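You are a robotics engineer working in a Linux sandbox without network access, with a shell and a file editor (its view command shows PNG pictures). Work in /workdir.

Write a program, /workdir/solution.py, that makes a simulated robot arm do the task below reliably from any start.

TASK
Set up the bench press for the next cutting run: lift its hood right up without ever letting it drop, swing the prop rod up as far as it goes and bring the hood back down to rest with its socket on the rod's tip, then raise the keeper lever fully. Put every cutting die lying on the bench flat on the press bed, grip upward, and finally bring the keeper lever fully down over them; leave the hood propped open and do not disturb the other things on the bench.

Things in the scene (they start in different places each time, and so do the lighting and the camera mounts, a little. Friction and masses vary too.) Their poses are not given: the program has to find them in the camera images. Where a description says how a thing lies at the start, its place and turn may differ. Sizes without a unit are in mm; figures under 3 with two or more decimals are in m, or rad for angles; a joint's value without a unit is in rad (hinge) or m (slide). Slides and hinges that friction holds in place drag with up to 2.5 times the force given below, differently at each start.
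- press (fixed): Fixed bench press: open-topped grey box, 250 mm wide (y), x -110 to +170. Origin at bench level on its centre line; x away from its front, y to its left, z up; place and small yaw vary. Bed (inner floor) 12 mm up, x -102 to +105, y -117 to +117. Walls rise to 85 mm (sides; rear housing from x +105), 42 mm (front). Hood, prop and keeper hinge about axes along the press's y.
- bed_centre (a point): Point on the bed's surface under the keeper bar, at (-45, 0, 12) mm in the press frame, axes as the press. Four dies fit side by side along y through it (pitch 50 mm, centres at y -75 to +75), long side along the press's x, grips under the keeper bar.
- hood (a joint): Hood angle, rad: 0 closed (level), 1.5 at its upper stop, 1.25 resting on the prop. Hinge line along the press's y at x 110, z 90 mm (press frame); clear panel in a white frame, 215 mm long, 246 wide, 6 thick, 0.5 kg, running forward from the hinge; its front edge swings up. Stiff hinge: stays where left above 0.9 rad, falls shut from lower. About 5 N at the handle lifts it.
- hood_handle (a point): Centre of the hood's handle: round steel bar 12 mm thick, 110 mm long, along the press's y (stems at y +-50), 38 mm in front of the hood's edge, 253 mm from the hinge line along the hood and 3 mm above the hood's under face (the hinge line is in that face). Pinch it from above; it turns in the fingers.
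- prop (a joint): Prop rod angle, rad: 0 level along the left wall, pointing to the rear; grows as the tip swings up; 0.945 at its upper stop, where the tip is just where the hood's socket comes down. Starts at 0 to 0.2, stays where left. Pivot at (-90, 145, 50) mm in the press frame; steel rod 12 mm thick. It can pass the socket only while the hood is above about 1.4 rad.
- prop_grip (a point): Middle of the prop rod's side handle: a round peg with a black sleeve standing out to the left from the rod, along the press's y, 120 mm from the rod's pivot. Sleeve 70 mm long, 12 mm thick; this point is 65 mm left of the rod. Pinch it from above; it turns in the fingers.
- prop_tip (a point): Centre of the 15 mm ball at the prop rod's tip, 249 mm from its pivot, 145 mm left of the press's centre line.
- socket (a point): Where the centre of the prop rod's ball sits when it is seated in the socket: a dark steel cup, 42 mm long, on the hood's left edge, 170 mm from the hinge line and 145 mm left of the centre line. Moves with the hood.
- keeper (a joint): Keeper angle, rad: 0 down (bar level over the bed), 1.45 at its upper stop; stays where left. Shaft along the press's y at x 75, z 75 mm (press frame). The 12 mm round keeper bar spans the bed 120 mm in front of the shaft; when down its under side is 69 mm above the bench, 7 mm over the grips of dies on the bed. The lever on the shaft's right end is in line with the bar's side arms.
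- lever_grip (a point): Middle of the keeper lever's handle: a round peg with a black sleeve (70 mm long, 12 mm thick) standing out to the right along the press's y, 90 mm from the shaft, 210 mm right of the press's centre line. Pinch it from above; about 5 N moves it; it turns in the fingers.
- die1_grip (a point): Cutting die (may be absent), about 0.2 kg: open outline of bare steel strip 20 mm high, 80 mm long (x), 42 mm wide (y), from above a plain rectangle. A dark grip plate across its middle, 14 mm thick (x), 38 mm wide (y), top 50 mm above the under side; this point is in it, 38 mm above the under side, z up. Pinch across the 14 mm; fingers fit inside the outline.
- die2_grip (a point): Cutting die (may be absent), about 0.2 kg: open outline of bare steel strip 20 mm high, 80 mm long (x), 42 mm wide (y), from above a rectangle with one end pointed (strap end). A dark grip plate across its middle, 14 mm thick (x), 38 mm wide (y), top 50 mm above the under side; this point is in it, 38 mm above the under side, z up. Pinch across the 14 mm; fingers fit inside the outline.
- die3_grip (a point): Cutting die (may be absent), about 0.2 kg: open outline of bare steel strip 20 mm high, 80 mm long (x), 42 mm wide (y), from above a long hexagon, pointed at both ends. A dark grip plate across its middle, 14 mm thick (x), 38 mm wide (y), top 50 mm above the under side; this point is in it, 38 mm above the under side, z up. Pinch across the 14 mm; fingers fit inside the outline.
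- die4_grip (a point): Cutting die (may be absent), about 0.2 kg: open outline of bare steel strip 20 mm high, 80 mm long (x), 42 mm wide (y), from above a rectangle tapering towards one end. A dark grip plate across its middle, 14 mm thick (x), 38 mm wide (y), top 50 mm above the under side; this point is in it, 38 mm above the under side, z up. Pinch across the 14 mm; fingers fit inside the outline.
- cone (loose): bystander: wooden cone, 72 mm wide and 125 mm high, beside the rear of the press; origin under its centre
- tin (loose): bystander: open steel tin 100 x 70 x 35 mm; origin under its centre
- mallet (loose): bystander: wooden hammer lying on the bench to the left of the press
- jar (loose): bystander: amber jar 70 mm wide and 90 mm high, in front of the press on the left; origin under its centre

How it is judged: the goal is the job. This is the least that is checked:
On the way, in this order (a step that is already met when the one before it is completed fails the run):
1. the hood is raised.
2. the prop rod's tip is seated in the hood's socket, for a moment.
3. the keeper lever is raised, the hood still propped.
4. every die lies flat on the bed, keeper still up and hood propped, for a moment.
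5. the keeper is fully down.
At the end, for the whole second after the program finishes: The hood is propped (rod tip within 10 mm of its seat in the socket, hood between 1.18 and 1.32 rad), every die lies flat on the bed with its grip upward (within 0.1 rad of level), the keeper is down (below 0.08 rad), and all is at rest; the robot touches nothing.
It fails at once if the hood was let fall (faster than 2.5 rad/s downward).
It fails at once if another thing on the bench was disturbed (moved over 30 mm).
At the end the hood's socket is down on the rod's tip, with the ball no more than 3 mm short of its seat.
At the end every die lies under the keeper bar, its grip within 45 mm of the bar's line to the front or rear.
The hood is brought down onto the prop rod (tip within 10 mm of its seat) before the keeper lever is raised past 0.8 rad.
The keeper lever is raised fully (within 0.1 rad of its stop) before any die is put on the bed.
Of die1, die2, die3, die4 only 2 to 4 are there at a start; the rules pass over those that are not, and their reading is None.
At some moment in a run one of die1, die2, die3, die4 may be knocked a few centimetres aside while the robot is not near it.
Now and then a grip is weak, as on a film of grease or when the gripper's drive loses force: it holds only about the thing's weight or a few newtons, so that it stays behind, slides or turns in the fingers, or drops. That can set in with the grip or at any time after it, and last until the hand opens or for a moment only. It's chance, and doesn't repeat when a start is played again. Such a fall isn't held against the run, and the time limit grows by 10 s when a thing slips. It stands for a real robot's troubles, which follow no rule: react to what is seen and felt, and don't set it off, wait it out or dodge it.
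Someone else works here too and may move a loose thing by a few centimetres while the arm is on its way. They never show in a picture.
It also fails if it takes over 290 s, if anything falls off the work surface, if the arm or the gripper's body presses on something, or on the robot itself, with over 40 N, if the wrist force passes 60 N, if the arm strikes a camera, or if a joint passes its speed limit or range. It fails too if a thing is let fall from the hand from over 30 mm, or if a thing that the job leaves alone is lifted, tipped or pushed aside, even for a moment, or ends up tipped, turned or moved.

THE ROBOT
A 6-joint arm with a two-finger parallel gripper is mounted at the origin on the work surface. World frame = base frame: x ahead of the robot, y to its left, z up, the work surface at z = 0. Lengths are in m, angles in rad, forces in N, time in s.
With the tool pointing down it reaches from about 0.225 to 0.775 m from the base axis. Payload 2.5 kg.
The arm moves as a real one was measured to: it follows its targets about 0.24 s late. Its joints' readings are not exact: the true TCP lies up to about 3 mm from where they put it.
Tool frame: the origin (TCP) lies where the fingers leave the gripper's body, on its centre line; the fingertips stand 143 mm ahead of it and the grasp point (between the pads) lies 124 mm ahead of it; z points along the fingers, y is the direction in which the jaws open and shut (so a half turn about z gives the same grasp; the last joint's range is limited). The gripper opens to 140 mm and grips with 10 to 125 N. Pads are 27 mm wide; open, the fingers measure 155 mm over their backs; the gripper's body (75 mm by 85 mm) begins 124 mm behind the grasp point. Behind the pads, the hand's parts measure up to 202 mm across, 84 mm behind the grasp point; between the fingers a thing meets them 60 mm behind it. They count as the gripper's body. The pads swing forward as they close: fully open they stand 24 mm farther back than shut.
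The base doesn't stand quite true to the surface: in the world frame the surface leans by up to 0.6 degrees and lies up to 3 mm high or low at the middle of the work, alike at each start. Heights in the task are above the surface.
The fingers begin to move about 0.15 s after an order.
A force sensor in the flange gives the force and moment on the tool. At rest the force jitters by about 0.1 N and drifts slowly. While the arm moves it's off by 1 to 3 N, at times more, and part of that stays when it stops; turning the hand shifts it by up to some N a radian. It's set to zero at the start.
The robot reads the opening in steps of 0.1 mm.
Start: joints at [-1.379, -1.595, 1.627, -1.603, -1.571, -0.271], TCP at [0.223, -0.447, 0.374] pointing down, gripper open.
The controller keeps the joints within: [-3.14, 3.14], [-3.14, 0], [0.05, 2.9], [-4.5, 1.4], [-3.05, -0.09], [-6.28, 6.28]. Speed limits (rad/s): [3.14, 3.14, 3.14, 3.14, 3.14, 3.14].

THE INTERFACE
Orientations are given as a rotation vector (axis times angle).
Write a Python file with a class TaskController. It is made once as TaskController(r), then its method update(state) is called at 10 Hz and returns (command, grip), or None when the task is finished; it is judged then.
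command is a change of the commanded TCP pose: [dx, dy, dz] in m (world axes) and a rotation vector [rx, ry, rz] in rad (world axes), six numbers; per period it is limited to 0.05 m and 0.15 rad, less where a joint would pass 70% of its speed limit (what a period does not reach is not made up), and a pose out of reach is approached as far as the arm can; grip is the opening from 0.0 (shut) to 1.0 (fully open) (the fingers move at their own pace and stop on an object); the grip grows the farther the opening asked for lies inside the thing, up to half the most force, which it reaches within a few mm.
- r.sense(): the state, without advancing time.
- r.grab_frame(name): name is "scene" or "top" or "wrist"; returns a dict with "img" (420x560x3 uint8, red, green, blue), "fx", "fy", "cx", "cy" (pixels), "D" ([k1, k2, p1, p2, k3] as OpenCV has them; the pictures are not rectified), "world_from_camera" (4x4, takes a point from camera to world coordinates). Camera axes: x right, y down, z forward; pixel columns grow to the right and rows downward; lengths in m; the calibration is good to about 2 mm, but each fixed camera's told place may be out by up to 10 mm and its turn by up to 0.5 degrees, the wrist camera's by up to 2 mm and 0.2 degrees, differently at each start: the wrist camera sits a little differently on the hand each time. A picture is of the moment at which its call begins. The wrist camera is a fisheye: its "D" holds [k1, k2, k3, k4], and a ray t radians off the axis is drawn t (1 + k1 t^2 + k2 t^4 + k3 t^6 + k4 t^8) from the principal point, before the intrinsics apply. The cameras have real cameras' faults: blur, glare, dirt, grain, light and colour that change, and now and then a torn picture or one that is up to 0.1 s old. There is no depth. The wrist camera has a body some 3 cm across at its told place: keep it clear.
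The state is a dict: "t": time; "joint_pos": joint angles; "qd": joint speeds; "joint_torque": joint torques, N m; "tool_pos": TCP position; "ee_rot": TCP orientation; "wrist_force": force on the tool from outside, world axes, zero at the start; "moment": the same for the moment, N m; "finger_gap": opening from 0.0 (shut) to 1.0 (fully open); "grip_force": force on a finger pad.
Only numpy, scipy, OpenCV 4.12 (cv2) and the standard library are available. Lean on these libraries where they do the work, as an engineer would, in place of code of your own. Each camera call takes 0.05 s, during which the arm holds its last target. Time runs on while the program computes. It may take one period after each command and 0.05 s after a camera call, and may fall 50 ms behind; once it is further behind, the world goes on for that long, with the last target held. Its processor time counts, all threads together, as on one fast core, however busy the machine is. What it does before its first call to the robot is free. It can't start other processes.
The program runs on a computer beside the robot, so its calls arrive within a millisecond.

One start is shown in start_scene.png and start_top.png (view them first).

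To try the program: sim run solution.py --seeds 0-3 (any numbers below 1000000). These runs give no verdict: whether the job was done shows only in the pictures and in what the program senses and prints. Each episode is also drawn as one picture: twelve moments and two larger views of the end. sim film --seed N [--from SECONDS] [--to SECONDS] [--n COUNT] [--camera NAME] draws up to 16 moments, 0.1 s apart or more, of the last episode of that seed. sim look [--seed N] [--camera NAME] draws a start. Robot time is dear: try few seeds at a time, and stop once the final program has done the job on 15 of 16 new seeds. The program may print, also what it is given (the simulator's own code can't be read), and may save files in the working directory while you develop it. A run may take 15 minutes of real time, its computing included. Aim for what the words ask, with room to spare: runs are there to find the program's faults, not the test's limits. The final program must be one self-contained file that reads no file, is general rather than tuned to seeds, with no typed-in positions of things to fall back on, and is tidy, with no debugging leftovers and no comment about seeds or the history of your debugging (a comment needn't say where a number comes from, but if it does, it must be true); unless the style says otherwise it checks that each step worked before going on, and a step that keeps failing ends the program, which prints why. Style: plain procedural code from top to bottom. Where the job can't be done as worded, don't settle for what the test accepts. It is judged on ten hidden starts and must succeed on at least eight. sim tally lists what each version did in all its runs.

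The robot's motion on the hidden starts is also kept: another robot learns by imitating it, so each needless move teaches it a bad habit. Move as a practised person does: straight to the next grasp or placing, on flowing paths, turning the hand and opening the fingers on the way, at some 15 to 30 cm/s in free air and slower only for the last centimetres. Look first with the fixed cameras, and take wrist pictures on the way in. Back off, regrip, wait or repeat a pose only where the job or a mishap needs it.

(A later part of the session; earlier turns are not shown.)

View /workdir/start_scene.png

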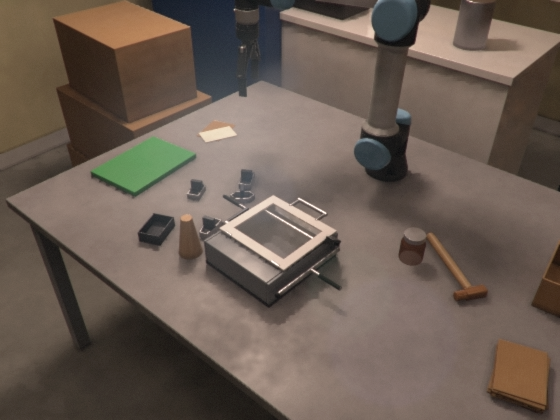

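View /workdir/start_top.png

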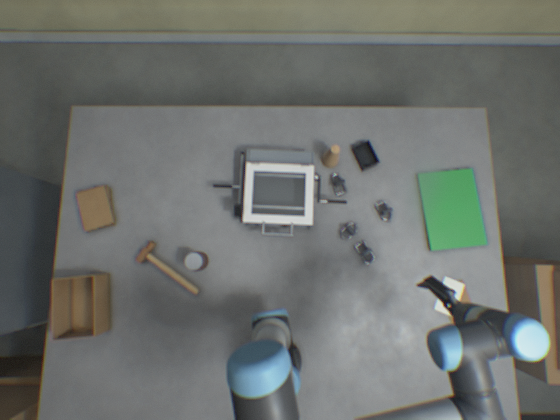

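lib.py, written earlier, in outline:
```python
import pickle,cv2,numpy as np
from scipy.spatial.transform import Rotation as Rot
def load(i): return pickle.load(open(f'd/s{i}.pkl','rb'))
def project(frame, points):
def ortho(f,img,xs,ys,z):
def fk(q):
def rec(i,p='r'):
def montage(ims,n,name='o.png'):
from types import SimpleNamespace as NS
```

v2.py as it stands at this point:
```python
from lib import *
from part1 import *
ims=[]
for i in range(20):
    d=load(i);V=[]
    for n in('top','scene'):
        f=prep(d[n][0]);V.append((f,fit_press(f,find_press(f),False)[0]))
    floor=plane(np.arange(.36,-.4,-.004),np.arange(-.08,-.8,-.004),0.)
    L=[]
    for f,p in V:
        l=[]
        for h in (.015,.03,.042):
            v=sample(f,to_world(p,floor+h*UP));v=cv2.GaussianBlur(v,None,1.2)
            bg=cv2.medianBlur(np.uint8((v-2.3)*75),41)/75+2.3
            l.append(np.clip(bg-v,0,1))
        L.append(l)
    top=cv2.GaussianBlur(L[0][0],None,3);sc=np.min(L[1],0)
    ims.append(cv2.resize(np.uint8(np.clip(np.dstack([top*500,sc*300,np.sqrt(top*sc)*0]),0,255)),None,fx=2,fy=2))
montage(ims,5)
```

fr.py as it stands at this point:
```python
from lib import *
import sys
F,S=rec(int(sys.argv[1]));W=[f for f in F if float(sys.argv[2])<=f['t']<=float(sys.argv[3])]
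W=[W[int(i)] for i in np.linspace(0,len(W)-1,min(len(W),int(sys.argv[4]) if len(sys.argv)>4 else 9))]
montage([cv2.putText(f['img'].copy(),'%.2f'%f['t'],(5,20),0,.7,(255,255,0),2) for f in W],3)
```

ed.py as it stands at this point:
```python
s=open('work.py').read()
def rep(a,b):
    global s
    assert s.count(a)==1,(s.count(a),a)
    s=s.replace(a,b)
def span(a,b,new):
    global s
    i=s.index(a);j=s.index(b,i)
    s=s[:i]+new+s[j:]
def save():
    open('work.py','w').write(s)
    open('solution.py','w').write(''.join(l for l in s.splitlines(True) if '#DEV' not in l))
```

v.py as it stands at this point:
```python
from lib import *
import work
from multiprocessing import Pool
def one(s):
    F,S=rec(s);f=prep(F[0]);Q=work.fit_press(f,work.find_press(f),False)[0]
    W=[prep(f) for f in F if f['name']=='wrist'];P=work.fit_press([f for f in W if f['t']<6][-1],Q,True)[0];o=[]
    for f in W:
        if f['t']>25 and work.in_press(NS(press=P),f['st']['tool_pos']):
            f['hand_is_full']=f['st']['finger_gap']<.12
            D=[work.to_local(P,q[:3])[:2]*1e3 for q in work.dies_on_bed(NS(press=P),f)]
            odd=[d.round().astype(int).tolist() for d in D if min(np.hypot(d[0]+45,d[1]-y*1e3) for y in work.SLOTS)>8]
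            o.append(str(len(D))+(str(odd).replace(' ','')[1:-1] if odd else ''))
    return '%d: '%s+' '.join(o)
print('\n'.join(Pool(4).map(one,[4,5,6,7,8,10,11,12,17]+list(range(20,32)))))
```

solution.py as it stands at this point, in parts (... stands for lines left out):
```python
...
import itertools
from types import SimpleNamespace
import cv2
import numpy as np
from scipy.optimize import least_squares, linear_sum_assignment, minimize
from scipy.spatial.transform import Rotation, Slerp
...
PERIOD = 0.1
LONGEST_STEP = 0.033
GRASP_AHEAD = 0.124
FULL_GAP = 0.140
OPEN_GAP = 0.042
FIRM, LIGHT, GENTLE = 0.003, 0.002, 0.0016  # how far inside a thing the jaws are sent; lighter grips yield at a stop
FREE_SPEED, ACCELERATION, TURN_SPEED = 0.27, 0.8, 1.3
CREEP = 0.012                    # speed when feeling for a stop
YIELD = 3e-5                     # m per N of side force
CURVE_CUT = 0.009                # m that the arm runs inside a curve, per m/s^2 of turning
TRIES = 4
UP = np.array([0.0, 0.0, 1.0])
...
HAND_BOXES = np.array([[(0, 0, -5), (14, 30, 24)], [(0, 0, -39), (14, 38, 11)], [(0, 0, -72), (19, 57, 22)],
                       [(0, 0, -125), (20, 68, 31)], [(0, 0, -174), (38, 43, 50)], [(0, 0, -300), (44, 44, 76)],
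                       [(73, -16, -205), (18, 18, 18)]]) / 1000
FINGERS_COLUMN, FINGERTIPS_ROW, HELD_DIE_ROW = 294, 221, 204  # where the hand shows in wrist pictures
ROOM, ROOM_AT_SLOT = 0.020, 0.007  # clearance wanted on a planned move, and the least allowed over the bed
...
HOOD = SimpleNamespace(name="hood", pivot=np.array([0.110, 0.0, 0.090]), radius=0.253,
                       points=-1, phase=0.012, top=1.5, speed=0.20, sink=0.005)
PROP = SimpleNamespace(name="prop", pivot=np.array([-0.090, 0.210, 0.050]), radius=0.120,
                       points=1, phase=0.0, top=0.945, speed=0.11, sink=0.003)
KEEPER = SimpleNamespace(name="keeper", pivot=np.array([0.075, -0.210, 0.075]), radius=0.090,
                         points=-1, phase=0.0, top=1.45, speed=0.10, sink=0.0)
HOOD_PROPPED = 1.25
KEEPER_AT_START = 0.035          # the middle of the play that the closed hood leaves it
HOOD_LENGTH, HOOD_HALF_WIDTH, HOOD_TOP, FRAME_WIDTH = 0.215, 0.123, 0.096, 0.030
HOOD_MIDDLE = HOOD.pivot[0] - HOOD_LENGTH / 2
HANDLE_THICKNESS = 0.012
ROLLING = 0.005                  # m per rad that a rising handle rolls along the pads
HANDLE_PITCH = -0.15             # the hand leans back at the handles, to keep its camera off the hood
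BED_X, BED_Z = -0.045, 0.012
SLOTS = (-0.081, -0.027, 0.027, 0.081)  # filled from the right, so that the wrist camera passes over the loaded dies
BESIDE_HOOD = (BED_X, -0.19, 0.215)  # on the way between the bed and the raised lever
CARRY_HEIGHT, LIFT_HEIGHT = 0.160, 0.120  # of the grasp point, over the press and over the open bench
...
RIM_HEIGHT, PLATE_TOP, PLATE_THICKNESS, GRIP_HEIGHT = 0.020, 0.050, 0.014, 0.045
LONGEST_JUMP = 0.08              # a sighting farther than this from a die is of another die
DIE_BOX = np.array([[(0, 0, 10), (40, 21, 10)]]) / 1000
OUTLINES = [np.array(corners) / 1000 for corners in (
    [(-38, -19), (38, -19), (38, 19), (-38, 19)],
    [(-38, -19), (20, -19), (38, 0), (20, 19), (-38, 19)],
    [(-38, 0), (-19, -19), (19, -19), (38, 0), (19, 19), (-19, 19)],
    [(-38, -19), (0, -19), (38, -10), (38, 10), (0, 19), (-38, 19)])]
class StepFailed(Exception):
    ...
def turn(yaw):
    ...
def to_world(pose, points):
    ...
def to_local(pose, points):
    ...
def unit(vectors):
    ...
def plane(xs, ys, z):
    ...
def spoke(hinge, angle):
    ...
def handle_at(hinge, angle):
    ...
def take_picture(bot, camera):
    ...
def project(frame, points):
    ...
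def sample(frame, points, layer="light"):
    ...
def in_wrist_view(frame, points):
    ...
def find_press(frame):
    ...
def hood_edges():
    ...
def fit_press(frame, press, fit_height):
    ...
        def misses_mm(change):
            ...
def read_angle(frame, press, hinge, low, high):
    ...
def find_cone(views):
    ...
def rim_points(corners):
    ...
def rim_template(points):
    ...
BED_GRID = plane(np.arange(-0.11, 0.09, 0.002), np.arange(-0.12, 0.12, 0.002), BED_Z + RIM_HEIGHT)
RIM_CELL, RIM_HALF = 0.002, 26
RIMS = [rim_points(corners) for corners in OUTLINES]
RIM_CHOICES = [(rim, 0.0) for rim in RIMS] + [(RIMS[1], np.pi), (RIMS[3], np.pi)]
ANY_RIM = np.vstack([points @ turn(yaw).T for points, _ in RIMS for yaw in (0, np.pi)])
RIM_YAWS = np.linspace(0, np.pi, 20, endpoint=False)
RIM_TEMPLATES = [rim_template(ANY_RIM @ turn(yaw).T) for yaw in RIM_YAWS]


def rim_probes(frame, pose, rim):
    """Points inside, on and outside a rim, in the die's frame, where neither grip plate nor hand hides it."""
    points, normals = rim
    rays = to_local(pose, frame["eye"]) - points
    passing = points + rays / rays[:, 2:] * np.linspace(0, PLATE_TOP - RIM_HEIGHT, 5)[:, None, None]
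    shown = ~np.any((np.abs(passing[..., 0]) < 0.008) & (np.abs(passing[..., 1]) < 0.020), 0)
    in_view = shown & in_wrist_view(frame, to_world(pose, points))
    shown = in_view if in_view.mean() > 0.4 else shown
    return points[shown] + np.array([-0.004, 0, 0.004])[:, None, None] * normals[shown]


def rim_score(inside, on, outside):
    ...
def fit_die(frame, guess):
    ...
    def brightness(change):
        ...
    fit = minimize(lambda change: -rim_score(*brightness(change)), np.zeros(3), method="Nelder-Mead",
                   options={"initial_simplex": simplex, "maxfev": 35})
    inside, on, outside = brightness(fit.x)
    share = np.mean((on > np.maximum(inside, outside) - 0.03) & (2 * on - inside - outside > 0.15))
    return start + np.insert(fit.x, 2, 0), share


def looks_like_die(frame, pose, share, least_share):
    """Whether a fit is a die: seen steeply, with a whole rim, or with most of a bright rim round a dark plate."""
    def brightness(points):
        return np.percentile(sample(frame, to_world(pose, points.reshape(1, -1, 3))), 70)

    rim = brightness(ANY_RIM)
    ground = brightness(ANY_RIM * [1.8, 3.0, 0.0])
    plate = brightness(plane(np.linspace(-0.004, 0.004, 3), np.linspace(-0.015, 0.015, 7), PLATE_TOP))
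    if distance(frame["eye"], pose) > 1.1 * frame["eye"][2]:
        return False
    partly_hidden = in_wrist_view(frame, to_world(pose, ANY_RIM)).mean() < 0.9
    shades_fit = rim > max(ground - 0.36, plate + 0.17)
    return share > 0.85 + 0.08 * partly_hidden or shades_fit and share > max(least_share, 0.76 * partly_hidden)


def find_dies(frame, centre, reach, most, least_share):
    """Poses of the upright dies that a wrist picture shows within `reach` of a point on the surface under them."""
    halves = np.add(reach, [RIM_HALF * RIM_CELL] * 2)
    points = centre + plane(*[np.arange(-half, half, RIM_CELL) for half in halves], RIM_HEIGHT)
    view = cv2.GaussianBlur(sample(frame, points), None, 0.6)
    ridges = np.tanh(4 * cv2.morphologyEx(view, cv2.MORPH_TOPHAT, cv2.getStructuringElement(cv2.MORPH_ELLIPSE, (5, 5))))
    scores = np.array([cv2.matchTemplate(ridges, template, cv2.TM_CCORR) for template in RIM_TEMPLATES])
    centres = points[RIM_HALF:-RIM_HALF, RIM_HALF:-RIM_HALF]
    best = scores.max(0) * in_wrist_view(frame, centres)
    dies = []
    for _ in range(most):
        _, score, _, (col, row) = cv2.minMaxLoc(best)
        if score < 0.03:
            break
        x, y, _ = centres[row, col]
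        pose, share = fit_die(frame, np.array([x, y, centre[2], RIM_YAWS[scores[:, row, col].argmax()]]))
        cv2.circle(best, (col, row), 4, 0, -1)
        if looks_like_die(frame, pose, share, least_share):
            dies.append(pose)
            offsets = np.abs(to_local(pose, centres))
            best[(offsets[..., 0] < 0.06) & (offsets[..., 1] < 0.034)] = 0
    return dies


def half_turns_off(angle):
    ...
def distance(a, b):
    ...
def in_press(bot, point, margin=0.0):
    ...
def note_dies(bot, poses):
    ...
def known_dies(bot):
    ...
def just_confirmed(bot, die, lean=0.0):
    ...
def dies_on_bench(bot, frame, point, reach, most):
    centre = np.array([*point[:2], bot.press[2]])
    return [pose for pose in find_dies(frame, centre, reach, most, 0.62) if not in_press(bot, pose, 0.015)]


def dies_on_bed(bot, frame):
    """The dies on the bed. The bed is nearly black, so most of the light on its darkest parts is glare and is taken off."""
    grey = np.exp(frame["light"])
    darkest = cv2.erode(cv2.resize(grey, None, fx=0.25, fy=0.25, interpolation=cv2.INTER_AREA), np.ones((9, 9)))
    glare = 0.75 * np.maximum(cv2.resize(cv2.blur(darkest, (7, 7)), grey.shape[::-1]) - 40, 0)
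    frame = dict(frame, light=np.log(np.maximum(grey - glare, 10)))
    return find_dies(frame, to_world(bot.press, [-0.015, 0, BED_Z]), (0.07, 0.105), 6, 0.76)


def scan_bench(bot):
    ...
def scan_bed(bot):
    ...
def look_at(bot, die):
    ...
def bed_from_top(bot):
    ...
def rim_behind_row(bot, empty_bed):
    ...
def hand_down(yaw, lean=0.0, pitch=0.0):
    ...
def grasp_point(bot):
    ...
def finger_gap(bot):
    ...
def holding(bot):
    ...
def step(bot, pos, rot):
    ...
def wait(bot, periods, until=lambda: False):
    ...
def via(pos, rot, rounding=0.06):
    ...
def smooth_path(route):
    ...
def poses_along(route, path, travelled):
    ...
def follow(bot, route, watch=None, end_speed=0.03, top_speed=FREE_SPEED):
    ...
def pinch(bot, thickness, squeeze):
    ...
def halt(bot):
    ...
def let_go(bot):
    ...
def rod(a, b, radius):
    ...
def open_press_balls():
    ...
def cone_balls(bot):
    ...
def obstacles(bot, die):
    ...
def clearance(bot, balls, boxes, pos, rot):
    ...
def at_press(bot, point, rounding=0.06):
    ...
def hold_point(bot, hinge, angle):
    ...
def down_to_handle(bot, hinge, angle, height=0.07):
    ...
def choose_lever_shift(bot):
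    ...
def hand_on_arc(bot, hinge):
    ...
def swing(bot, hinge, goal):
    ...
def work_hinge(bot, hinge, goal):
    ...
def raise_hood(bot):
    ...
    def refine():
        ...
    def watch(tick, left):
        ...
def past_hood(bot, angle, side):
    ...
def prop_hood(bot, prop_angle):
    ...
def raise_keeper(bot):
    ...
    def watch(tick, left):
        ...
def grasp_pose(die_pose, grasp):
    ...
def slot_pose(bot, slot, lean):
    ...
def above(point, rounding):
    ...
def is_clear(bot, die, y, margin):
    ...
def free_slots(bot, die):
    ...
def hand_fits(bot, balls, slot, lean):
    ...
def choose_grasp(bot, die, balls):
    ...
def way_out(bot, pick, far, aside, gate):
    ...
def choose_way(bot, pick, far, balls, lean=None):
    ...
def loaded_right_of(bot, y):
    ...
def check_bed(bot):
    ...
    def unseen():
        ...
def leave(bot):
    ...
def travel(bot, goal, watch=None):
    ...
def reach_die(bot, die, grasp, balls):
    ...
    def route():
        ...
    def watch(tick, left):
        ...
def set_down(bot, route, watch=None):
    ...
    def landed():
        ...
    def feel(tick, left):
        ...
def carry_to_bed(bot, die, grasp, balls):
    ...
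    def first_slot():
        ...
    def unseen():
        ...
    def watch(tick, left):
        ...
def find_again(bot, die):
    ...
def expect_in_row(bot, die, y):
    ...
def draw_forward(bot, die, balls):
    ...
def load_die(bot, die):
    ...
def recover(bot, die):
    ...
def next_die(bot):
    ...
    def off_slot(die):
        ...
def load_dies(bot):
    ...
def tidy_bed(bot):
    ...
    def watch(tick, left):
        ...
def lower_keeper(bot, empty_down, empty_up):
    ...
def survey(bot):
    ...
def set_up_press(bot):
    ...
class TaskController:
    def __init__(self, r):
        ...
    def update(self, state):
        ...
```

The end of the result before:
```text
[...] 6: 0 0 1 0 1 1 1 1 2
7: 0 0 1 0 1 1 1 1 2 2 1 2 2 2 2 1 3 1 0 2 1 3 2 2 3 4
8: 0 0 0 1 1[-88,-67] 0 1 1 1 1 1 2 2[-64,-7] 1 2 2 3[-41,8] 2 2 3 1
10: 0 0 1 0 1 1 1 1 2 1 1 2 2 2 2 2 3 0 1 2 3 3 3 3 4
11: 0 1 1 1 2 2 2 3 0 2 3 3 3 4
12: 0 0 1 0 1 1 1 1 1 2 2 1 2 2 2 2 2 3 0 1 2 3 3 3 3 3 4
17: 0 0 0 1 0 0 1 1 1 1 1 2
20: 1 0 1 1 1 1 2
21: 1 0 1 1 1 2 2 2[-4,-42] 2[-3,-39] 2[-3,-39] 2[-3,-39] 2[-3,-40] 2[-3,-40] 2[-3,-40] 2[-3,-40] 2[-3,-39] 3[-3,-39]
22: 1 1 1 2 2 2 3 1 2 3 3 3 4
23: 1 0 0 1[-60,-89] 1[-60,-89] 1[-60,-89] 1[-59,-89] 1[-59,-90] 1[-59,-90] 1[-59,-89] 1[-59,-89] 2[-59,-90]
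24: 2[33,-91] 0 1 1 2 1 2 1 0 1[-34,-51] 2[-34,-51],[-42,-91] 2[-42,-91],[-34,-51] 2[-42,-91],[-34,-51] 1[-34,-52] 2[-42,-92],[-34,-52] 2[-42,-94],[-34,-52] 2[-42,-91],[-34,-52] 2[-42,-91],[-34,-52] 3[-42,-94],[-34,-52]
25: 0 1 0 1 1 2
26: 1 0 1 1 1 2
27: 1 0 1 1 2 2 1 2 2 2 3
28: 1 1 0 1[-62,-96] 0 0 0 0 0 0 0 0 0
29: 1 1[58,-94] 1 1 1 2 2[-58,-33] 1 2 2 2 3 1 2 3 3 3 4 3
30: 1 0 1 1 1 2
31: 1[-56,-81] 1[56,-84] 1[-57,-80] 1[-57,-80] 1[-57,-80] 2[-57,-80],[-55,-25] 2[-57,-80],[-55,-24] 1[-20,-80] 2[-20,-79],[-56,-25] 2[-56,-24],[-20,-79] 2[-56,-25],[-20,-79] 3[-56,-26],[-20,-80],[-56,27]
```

```bash
cd /workdir; cat > v2.py <<'E'
from lib import *
import work
old=work.looks_like_die
for s,t0,t1 in ((28,37.6,39.2),(5,25,33),(8,25,60),(24,25,30),(29,25,40),(31,25,31)):
    F,S=rec(s);f=prep(F[0]);Q=work.fit_press(f,work.find_press(f),False)[0]
    W=[prep(f) for f in F if f['name']=='wrist'];e=[f for f in W if f['t']<6][-1];P=work.fit_press(e,work.fit_press(e,Q,True)[0],True)[0]
    def spy(f,p,sh,l):
        r=old(f,p,sh,l);d=work.to_local(P,p[:3])[:2]*1e3
        if s==28 or r and min(np.hypot(d[0]+45,d[1]-y*1e3) for y in work.SLOTS)>8: print(s,f['t'],d.round(),round(p[3]-P[3],2),round(sh,2),r,work.in_wrist_view(f,work.to_world(p,work.ANY_RIM)).mean().round(2))
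        return r
    work.looks_like_die=spy
    for f in W:
        if t0<f['t']<t1 and work.in_press(NS(press=P),f['st']['tool_pos']):
            f['hand_is_full']=f['st']['finger_gap']<.12;work.dies_on_bed(NS(press=P),f)
E
python3 v2.py; python3 fr.py 28 37.6 39.2 3
```

View /workdir/o.png

```text
28 37.7 [-63. -95.] 3.08 0.88 True 1.0
28 37.7 [  -1. -101.] 2.04 0.3 False 0.76
28 37.7 [ 13. -80.] 0.11 0.24 False 0.57
28 37.7 [  3. -86.] 6.25 0.15 False 0.65
28 37.7 [ 19. -75.] 1.53 0.33 False 0.5
28 37.7 [ 14. -95.] 6.25 0.46 False 1.0
28 37.85 [-56. -57.] 6.23 0.47 False 0.57
28 37.85 [-72. -57.] 3.1 0.67 False 0.57
28 37.85 [-15. -65.] 3.16 0.31 False 0.69
28 37.85 [-48. -58.] 6.18 0.31 False 0.58
28 37.85 [-22. -64.] 3.13 0.33 False 0.67
28 37.85 [-62. -92.] 6.29 0.84 False 1.0
28 39.0 [-62. -92.] 6.28 0.79 False 1.0
28 39.0 [-72.   5.] 6.24 0.26 False 0.63
28 39.0 [-46.   3.] 3.12 0.1 False 0.66
28 39.0 [-50.   6.] 6.23 0.06 False 0.61
28 39.0 [-31.   7.] 3.09 0.03 False 0.61
28 39.0 [-23.   2.] 3.09 0.11 False 0.68
28 39.15 [-61. -96.] 0.16 0.66 False 1.0
28 39.15 [-43.  15.] 6.23 0.06 False 0.55
28 39.15 [-53.   9.] 3.11 0.1 False 0.63
28 39.15 [-72.   7.] 6.29 0.29 False 0.65
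28 39.15 [-30.   5.] 3.1 0.0 False 0.69
28 39.15 [-14.   7.] 6.25 0.14 False 0.65
8 36.05 [-88. -67.] 1.59 0.92 True 0.44
8 43.55 [-64.  -7.] 1.6 0.77 True 0.3
24 28.65 [ 33. -90.] -0.01 0.81 True 0.77
29 34.7 [ 58. -94.] 3.24 0.84 True 0.6
```

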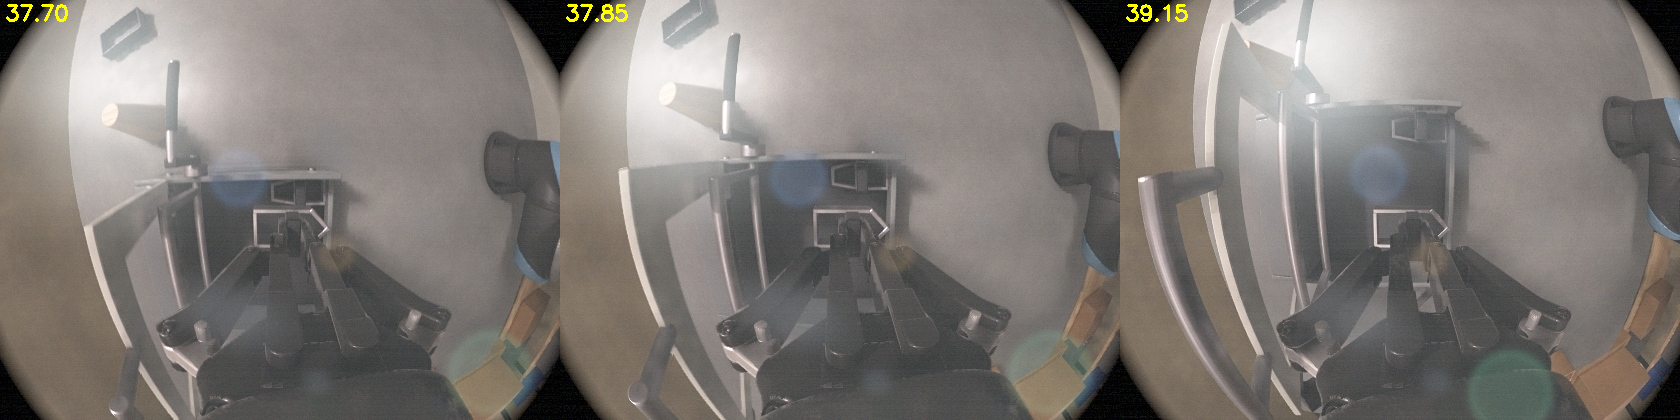

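```bash
cd /workdir; python3 - <<'E'
import ed
from ed import *
rep("def rim_probes(",'''def shows(frame, points):
    """Which rim points a picture can show. When it is searched for dies on the bed, the walls hide some too."""
    clear = in_wrist_view(frame, points)
    if "bed" in frame:
        eye, local = to_local(frame["bed"], frame["eye"]), to_local(frame["bed"], points)
        at_floor, at_wall_top = [eye + (local - eye) * (z - eye[2]) / (local[..., 2:] - eye[2]) for z in (BED_Z, 0.085)]
        clear &= (at_floor[..., 0] > -0.098) & (np.abs(at_floor[..., 1]) < 0.113) & (np.abs(at_wall_top[..., 1]) < 0.115)
    return clear


def rim_probes(''')
rep("shown & in_wrist_view(frame, to_world(pose, points))","shown & shows(frame, to_world(pose, points))")
rep("where neither grip plate nor hand hides it.","where it shows and the grip plate does not hide it.")
span("def looks_like_die","def find_dies",'''def looks_like_die(frame, pose, share):
    """Whether a fit is a die: seen steeply, with a whole rim, or with most of a bright rim round a dark plate."""
    def brightness(points):
        return np.percentile(sample(frame, to_world(pose, points.reshape(1, -1, 3))), 70)

    in_view = shows(frame, to_world(pose, ANY_RIM)).mean()
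    if distance(frame["eye"], pose) > 1.1 * frame["eye"][2]:
        return False
    if "bed" in frame:
        return in_view > 0.47 and share > 0.8
    rim, ground = brightness(ANY_RIM), brightness(ANY_RIM * [1.8, 3.0, 0.0])
    plate = brightness(plane(np.linspace(-0.004, 0.004, 3), np.linspace(-0.015, 0.015, 7), PLATE_TOP))
    whole, most = (0.85, 0.62) if in_view > 0.9 else (0.93, 0.76)
    return share > whole or share > most and rim > max(ground - 0.36, plate + 0.17)


''')
rep("most, least_share):","most):");rep("share, least_share):","share):");rep("most, 0.62)","most)");rep("6, 0.76)","7)")
rep("dict(frame, light=","dict(frame, bed=bot.press, light=")
rep("    scores = np.array([cv2.matchTemplate",'''    if frame["hand_is_full"]:
        ridges *= shows(frame, points)
    scores = np.array([cv2.matchTemplate''')
save()
E
sed -i 's/P=work.fit_press(\[f for f in W if f\[.t.\]<6\]\[-1\],Q,True)\[0\]/e=[f for f in W if f["t"]<6][-1];P=work.fit_press(e,work.fit_press(e,Q,True)[0],True)[0]/' v.py; python3 v.py
```

```text
4: 0 0 1 0 1 1 1 1 2[-24,-101],[-63,-66] 2 1 1 2 2 2 2 2 3
5: 0 0 0 1 0 1 1 1 1 1 2
6: 0 0 1 0 1 1 1 1 2
7: 0 0 1 0 1 1 1 1 2 1 1 2 2 2 2 1 2 1 0 2 2 2 2 3 3 4
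8: 0 0 0 1 0 0 1 1 1 1 1 2 1 1 2 2 2 2 2 2 1
10: 0 0 0 0 1 1 1 1 2 1 1 2 2 2 2 2 3 0 1 2 3 3 3 3 4
11: 0 1 1 1 2 2 2 3 0 2 3 3 3 4
12: 0 0 1 0 1 1 1 1 1 2 1 1 2 2 2 1 2 3 1 1 2[-25,-6] 3 3 3 3 3 4
17: 0 0 0 1 0 1 1 1 1 1 1 2
20: 1 0 1 1 1 1 2
21: 1 0 1 1 1 2 1 1 2[-3,-39] 2[-4,-39] 2[-4,-39] 2[-4,-40] 2[-3,-40] 2[-3,-40] 2[-3,-40] 2[-3,-39] 3[-3,-39]
22: 1 1 1 2 2 2 3 1 2 3 3 3 4
23: 1 0 0 1[-59,-88] 1[-59,-88] 1[-59,-89] 1[-59,-89] 1[-59,-89] 1[-59,-90] 1[-59,-90] 1[-59,-90] 2[-59,-90]
24: 1 0 1 1 2 2 2 1 1[-42,-93] 1[-34,-50] 1[-34,-50] 2[-35,-51],[-42,-93] 2[-35,-51],[-43,-94] 2[-35,-52],[-42,-94] 2[-35,-52],[-43,-96] 1[-35,-52] 1[-35,-52] 1[-35,-51] 3[-43,-94],[-34,-51]
25: 0 1 0 1 1 2
26: 1 0 1 1 1 2
27: 1 0 1 1 2 1 1 2 1 2 2
28: 1 1 0 1[-63,-95] 0 1[-63,-96] 1[-62,-93] 1[-63,-96] 1[-62,-93] 1[-63,-96] 1[-62,-93] 1[-62,-93] 1[-62,-93]
29: 1 0 1 1 1 2 1 1 2 2 2 3 1 2 3 3 3 4 2
30: 1 0 1 1 1 2
31: 1 0 1 1 1 2 0 1[-10,-80] 2[-10,-80] 2[-11,-80] 2[-11,-80] 3[-10,-81]
```

```bash
cd /workdir; cat > v2.py <<'E'
from lib import *
import work
from multiprocessing import Pool
old=work.looks_like_die
K={21:[(-3,-39)],23:[(-59,-89)],24:[(-34,-51),(-42,-92)],28:[(-62,-94)],31:[(-10,-80)]}
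def one(s):
    F,S=rec(s);f=prep(F[0]);Q=work.fit_press(f,work.find_press(f),False)[0];o=[]
    W=[prep(f) for f in F if f['name']=='wrist'];e=[f for f in W if f['t']<6][-1];P=work.fit_press(e,work.fit_press(e,Q,True)[0],True)[0]
    def spy(f,p,sh):
        r=old(f,p,sh);d=work.to_local(P,p[:3])[:2]*1e3
        ok=min(np.hypot(d[0]-x,d[1]-y) for x,y in [(-45,y*1e3) for y in work.SLOTS]+K.get(s,[]))<8
        o.append((ok,work.shows(f,work.to_world(p,work.ANY_RIM)).mean(),sh,s,f['t'],*d,r));return r
    work.looks_like_die=spy
    for f in W:
        if 25<f['t'] and work.in_press(NS(press=P),f['st']['tool_pos']):
            f['hand_is_full']=f['st']['finger_gap']<.12;work.dies_on_bed(NS(press=P),f)
    return o
R=np.array(sum(Pool(4).map(one,[4,5,6,7,8,10,11,12,17]+list(range(20,32))),[]))
for k in (1,0):
    r=R[R[:,0]==k];print(np.histogram2d(r[:,1],r[:,2],[[0,.4,.47,.6,.7,.85,1.01],[0,.6,.7,.8,.85,.9,.95,1.01]])[0].astype(int),r[:,-1].sum())
print(R[(R[:,0]==0)&(R[:,2]>.78)])
E
python3 v2.py; sed -i 's/ridges \*= shows(frame, points)/ridges *= in_wrist_view(frame, points)/' work.py; python3 v2.py
```

```text
[[  2   0   1   1   0   0   5]
 [  1   0   1   0   0   0   3]
 [  0   2   0   1   0   8  29]
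 [  0   2   3   2   1   8  48]
 [  1   2   4   1   1  10  18]
 [  4   3  20  14  22  26 223]] 412.0
[[196   9   3   0   0   0   0]
 [ 35   3   4   0   0   0   0]
 [158  34  24   4   1   0   0]
 [163   8   4   0   0   0   0]
 [166   6   3   0   0   0   0]
 [546  33   1   0   0   0   1]] 3.0
[[   0.        0.5281    0.8333    4.       36.65    -23.8575 -100.7148    1.    ]
 [   0.        0.5931    0.8182    4.       36.65    -63.3525  -65.5489    1.    ]
 [   0.        0.5       0.7941    4.       38.55    -44.6192  -42.0537    0.    ]
 [   0.        1.        0.9636   11.       29.25    -50.1848  -20.2104    0.    ]
 [   0.        0.5779    0.8788   12.       58.7     -24.8991   -5.6742    1.    ]
 [   0.        0.526     0.7931   12.       59.15    -50.7883   62.5861    0.    ]
 [   0.        0.6472    0.7955   24.       44.75    -52.3716  -96.1845    0.    ]
 [   0.        0.5693    0.8      24.       45.2     -55.7516 -103.6665    0.    ]
 [   0.        0.4545    0.7812   27.       37.95    -42.1698  -35.0311    0.    ]
 [   0.        0.5844    0.8      28.       37.85    -32.5701 -105.5678    0.    ]
 [   0.        0.3701    0.7917   29.       30.4      14.8165  -96.4285    0.    ]]
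[[  2   0   1   1   0   0   5]
 [  1   0   1   0   0   0   3]
 [  0   2   0   1   0   7  28]
 [  1   1   2   2   1   8  46]
 [  0   2   6   2   2   9  19]
 [  3   1  18  14  25  23 223]] 410.0
[[313  10   3   0   0   0   0]
 [ 32   4   3   0   0   0   0]
 [162  34  22   2   1   1   0]
 [244  12   6   2   0   0   0]
 [188   6   3   0   0   0   0]
 [433  32   1   0   0   0   1]] 6.0
[[   0.        0.5281    0.8333    4.       36.65    -23.8575 -100.7148    1.    ]
 [   0.        0.6017    0.8286    4.       36.65    -76.332   -81.7994    1.    ]
 [   0.        0.5       0.7941    4.       38.55    -44.6192  -42.0537    0.    ]
 [   0.        1.        0.9636   11.       29.25    -50.1848  -20.2104    0.    ]
 [   0.        0.5779    0.8788   12.       58.7     -24.8991   -5.6742    1.    ]
 [   0.        0.526     0.7931   12.       59.15    -50.7883   62.5861    0.    ]
 [   0.        0.6472    0.7907   24.       44.45    -52.7993  -95.9293    0.    ]
 [   0.        0.5325    0.913    24.       44.45    -56.7491 -104.439     1.    ]
 [   0.        0.6472    0.8182   24.       44.6     -52.9541  -96.0534    1.    ]
 [   0.        0.6472    0.7955   24.       44.75    -52.3716  -96.1845    0.    ]
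 [   0.        0.5519    0.8077   24.       44.75    -55.0021 -103.8423    1.    ]
 [   0.        0.6753    0.7955   24.       44.9     -52.7092  -95.7184    0.    ]
 [   0.        0.4545    0.7812   27.       37.95    -42.1698  -35.0311    0.    ]
 [   0.        0.3701    0.7917   29.       30.4      14.8165  -96.4285    0.    ]]
```

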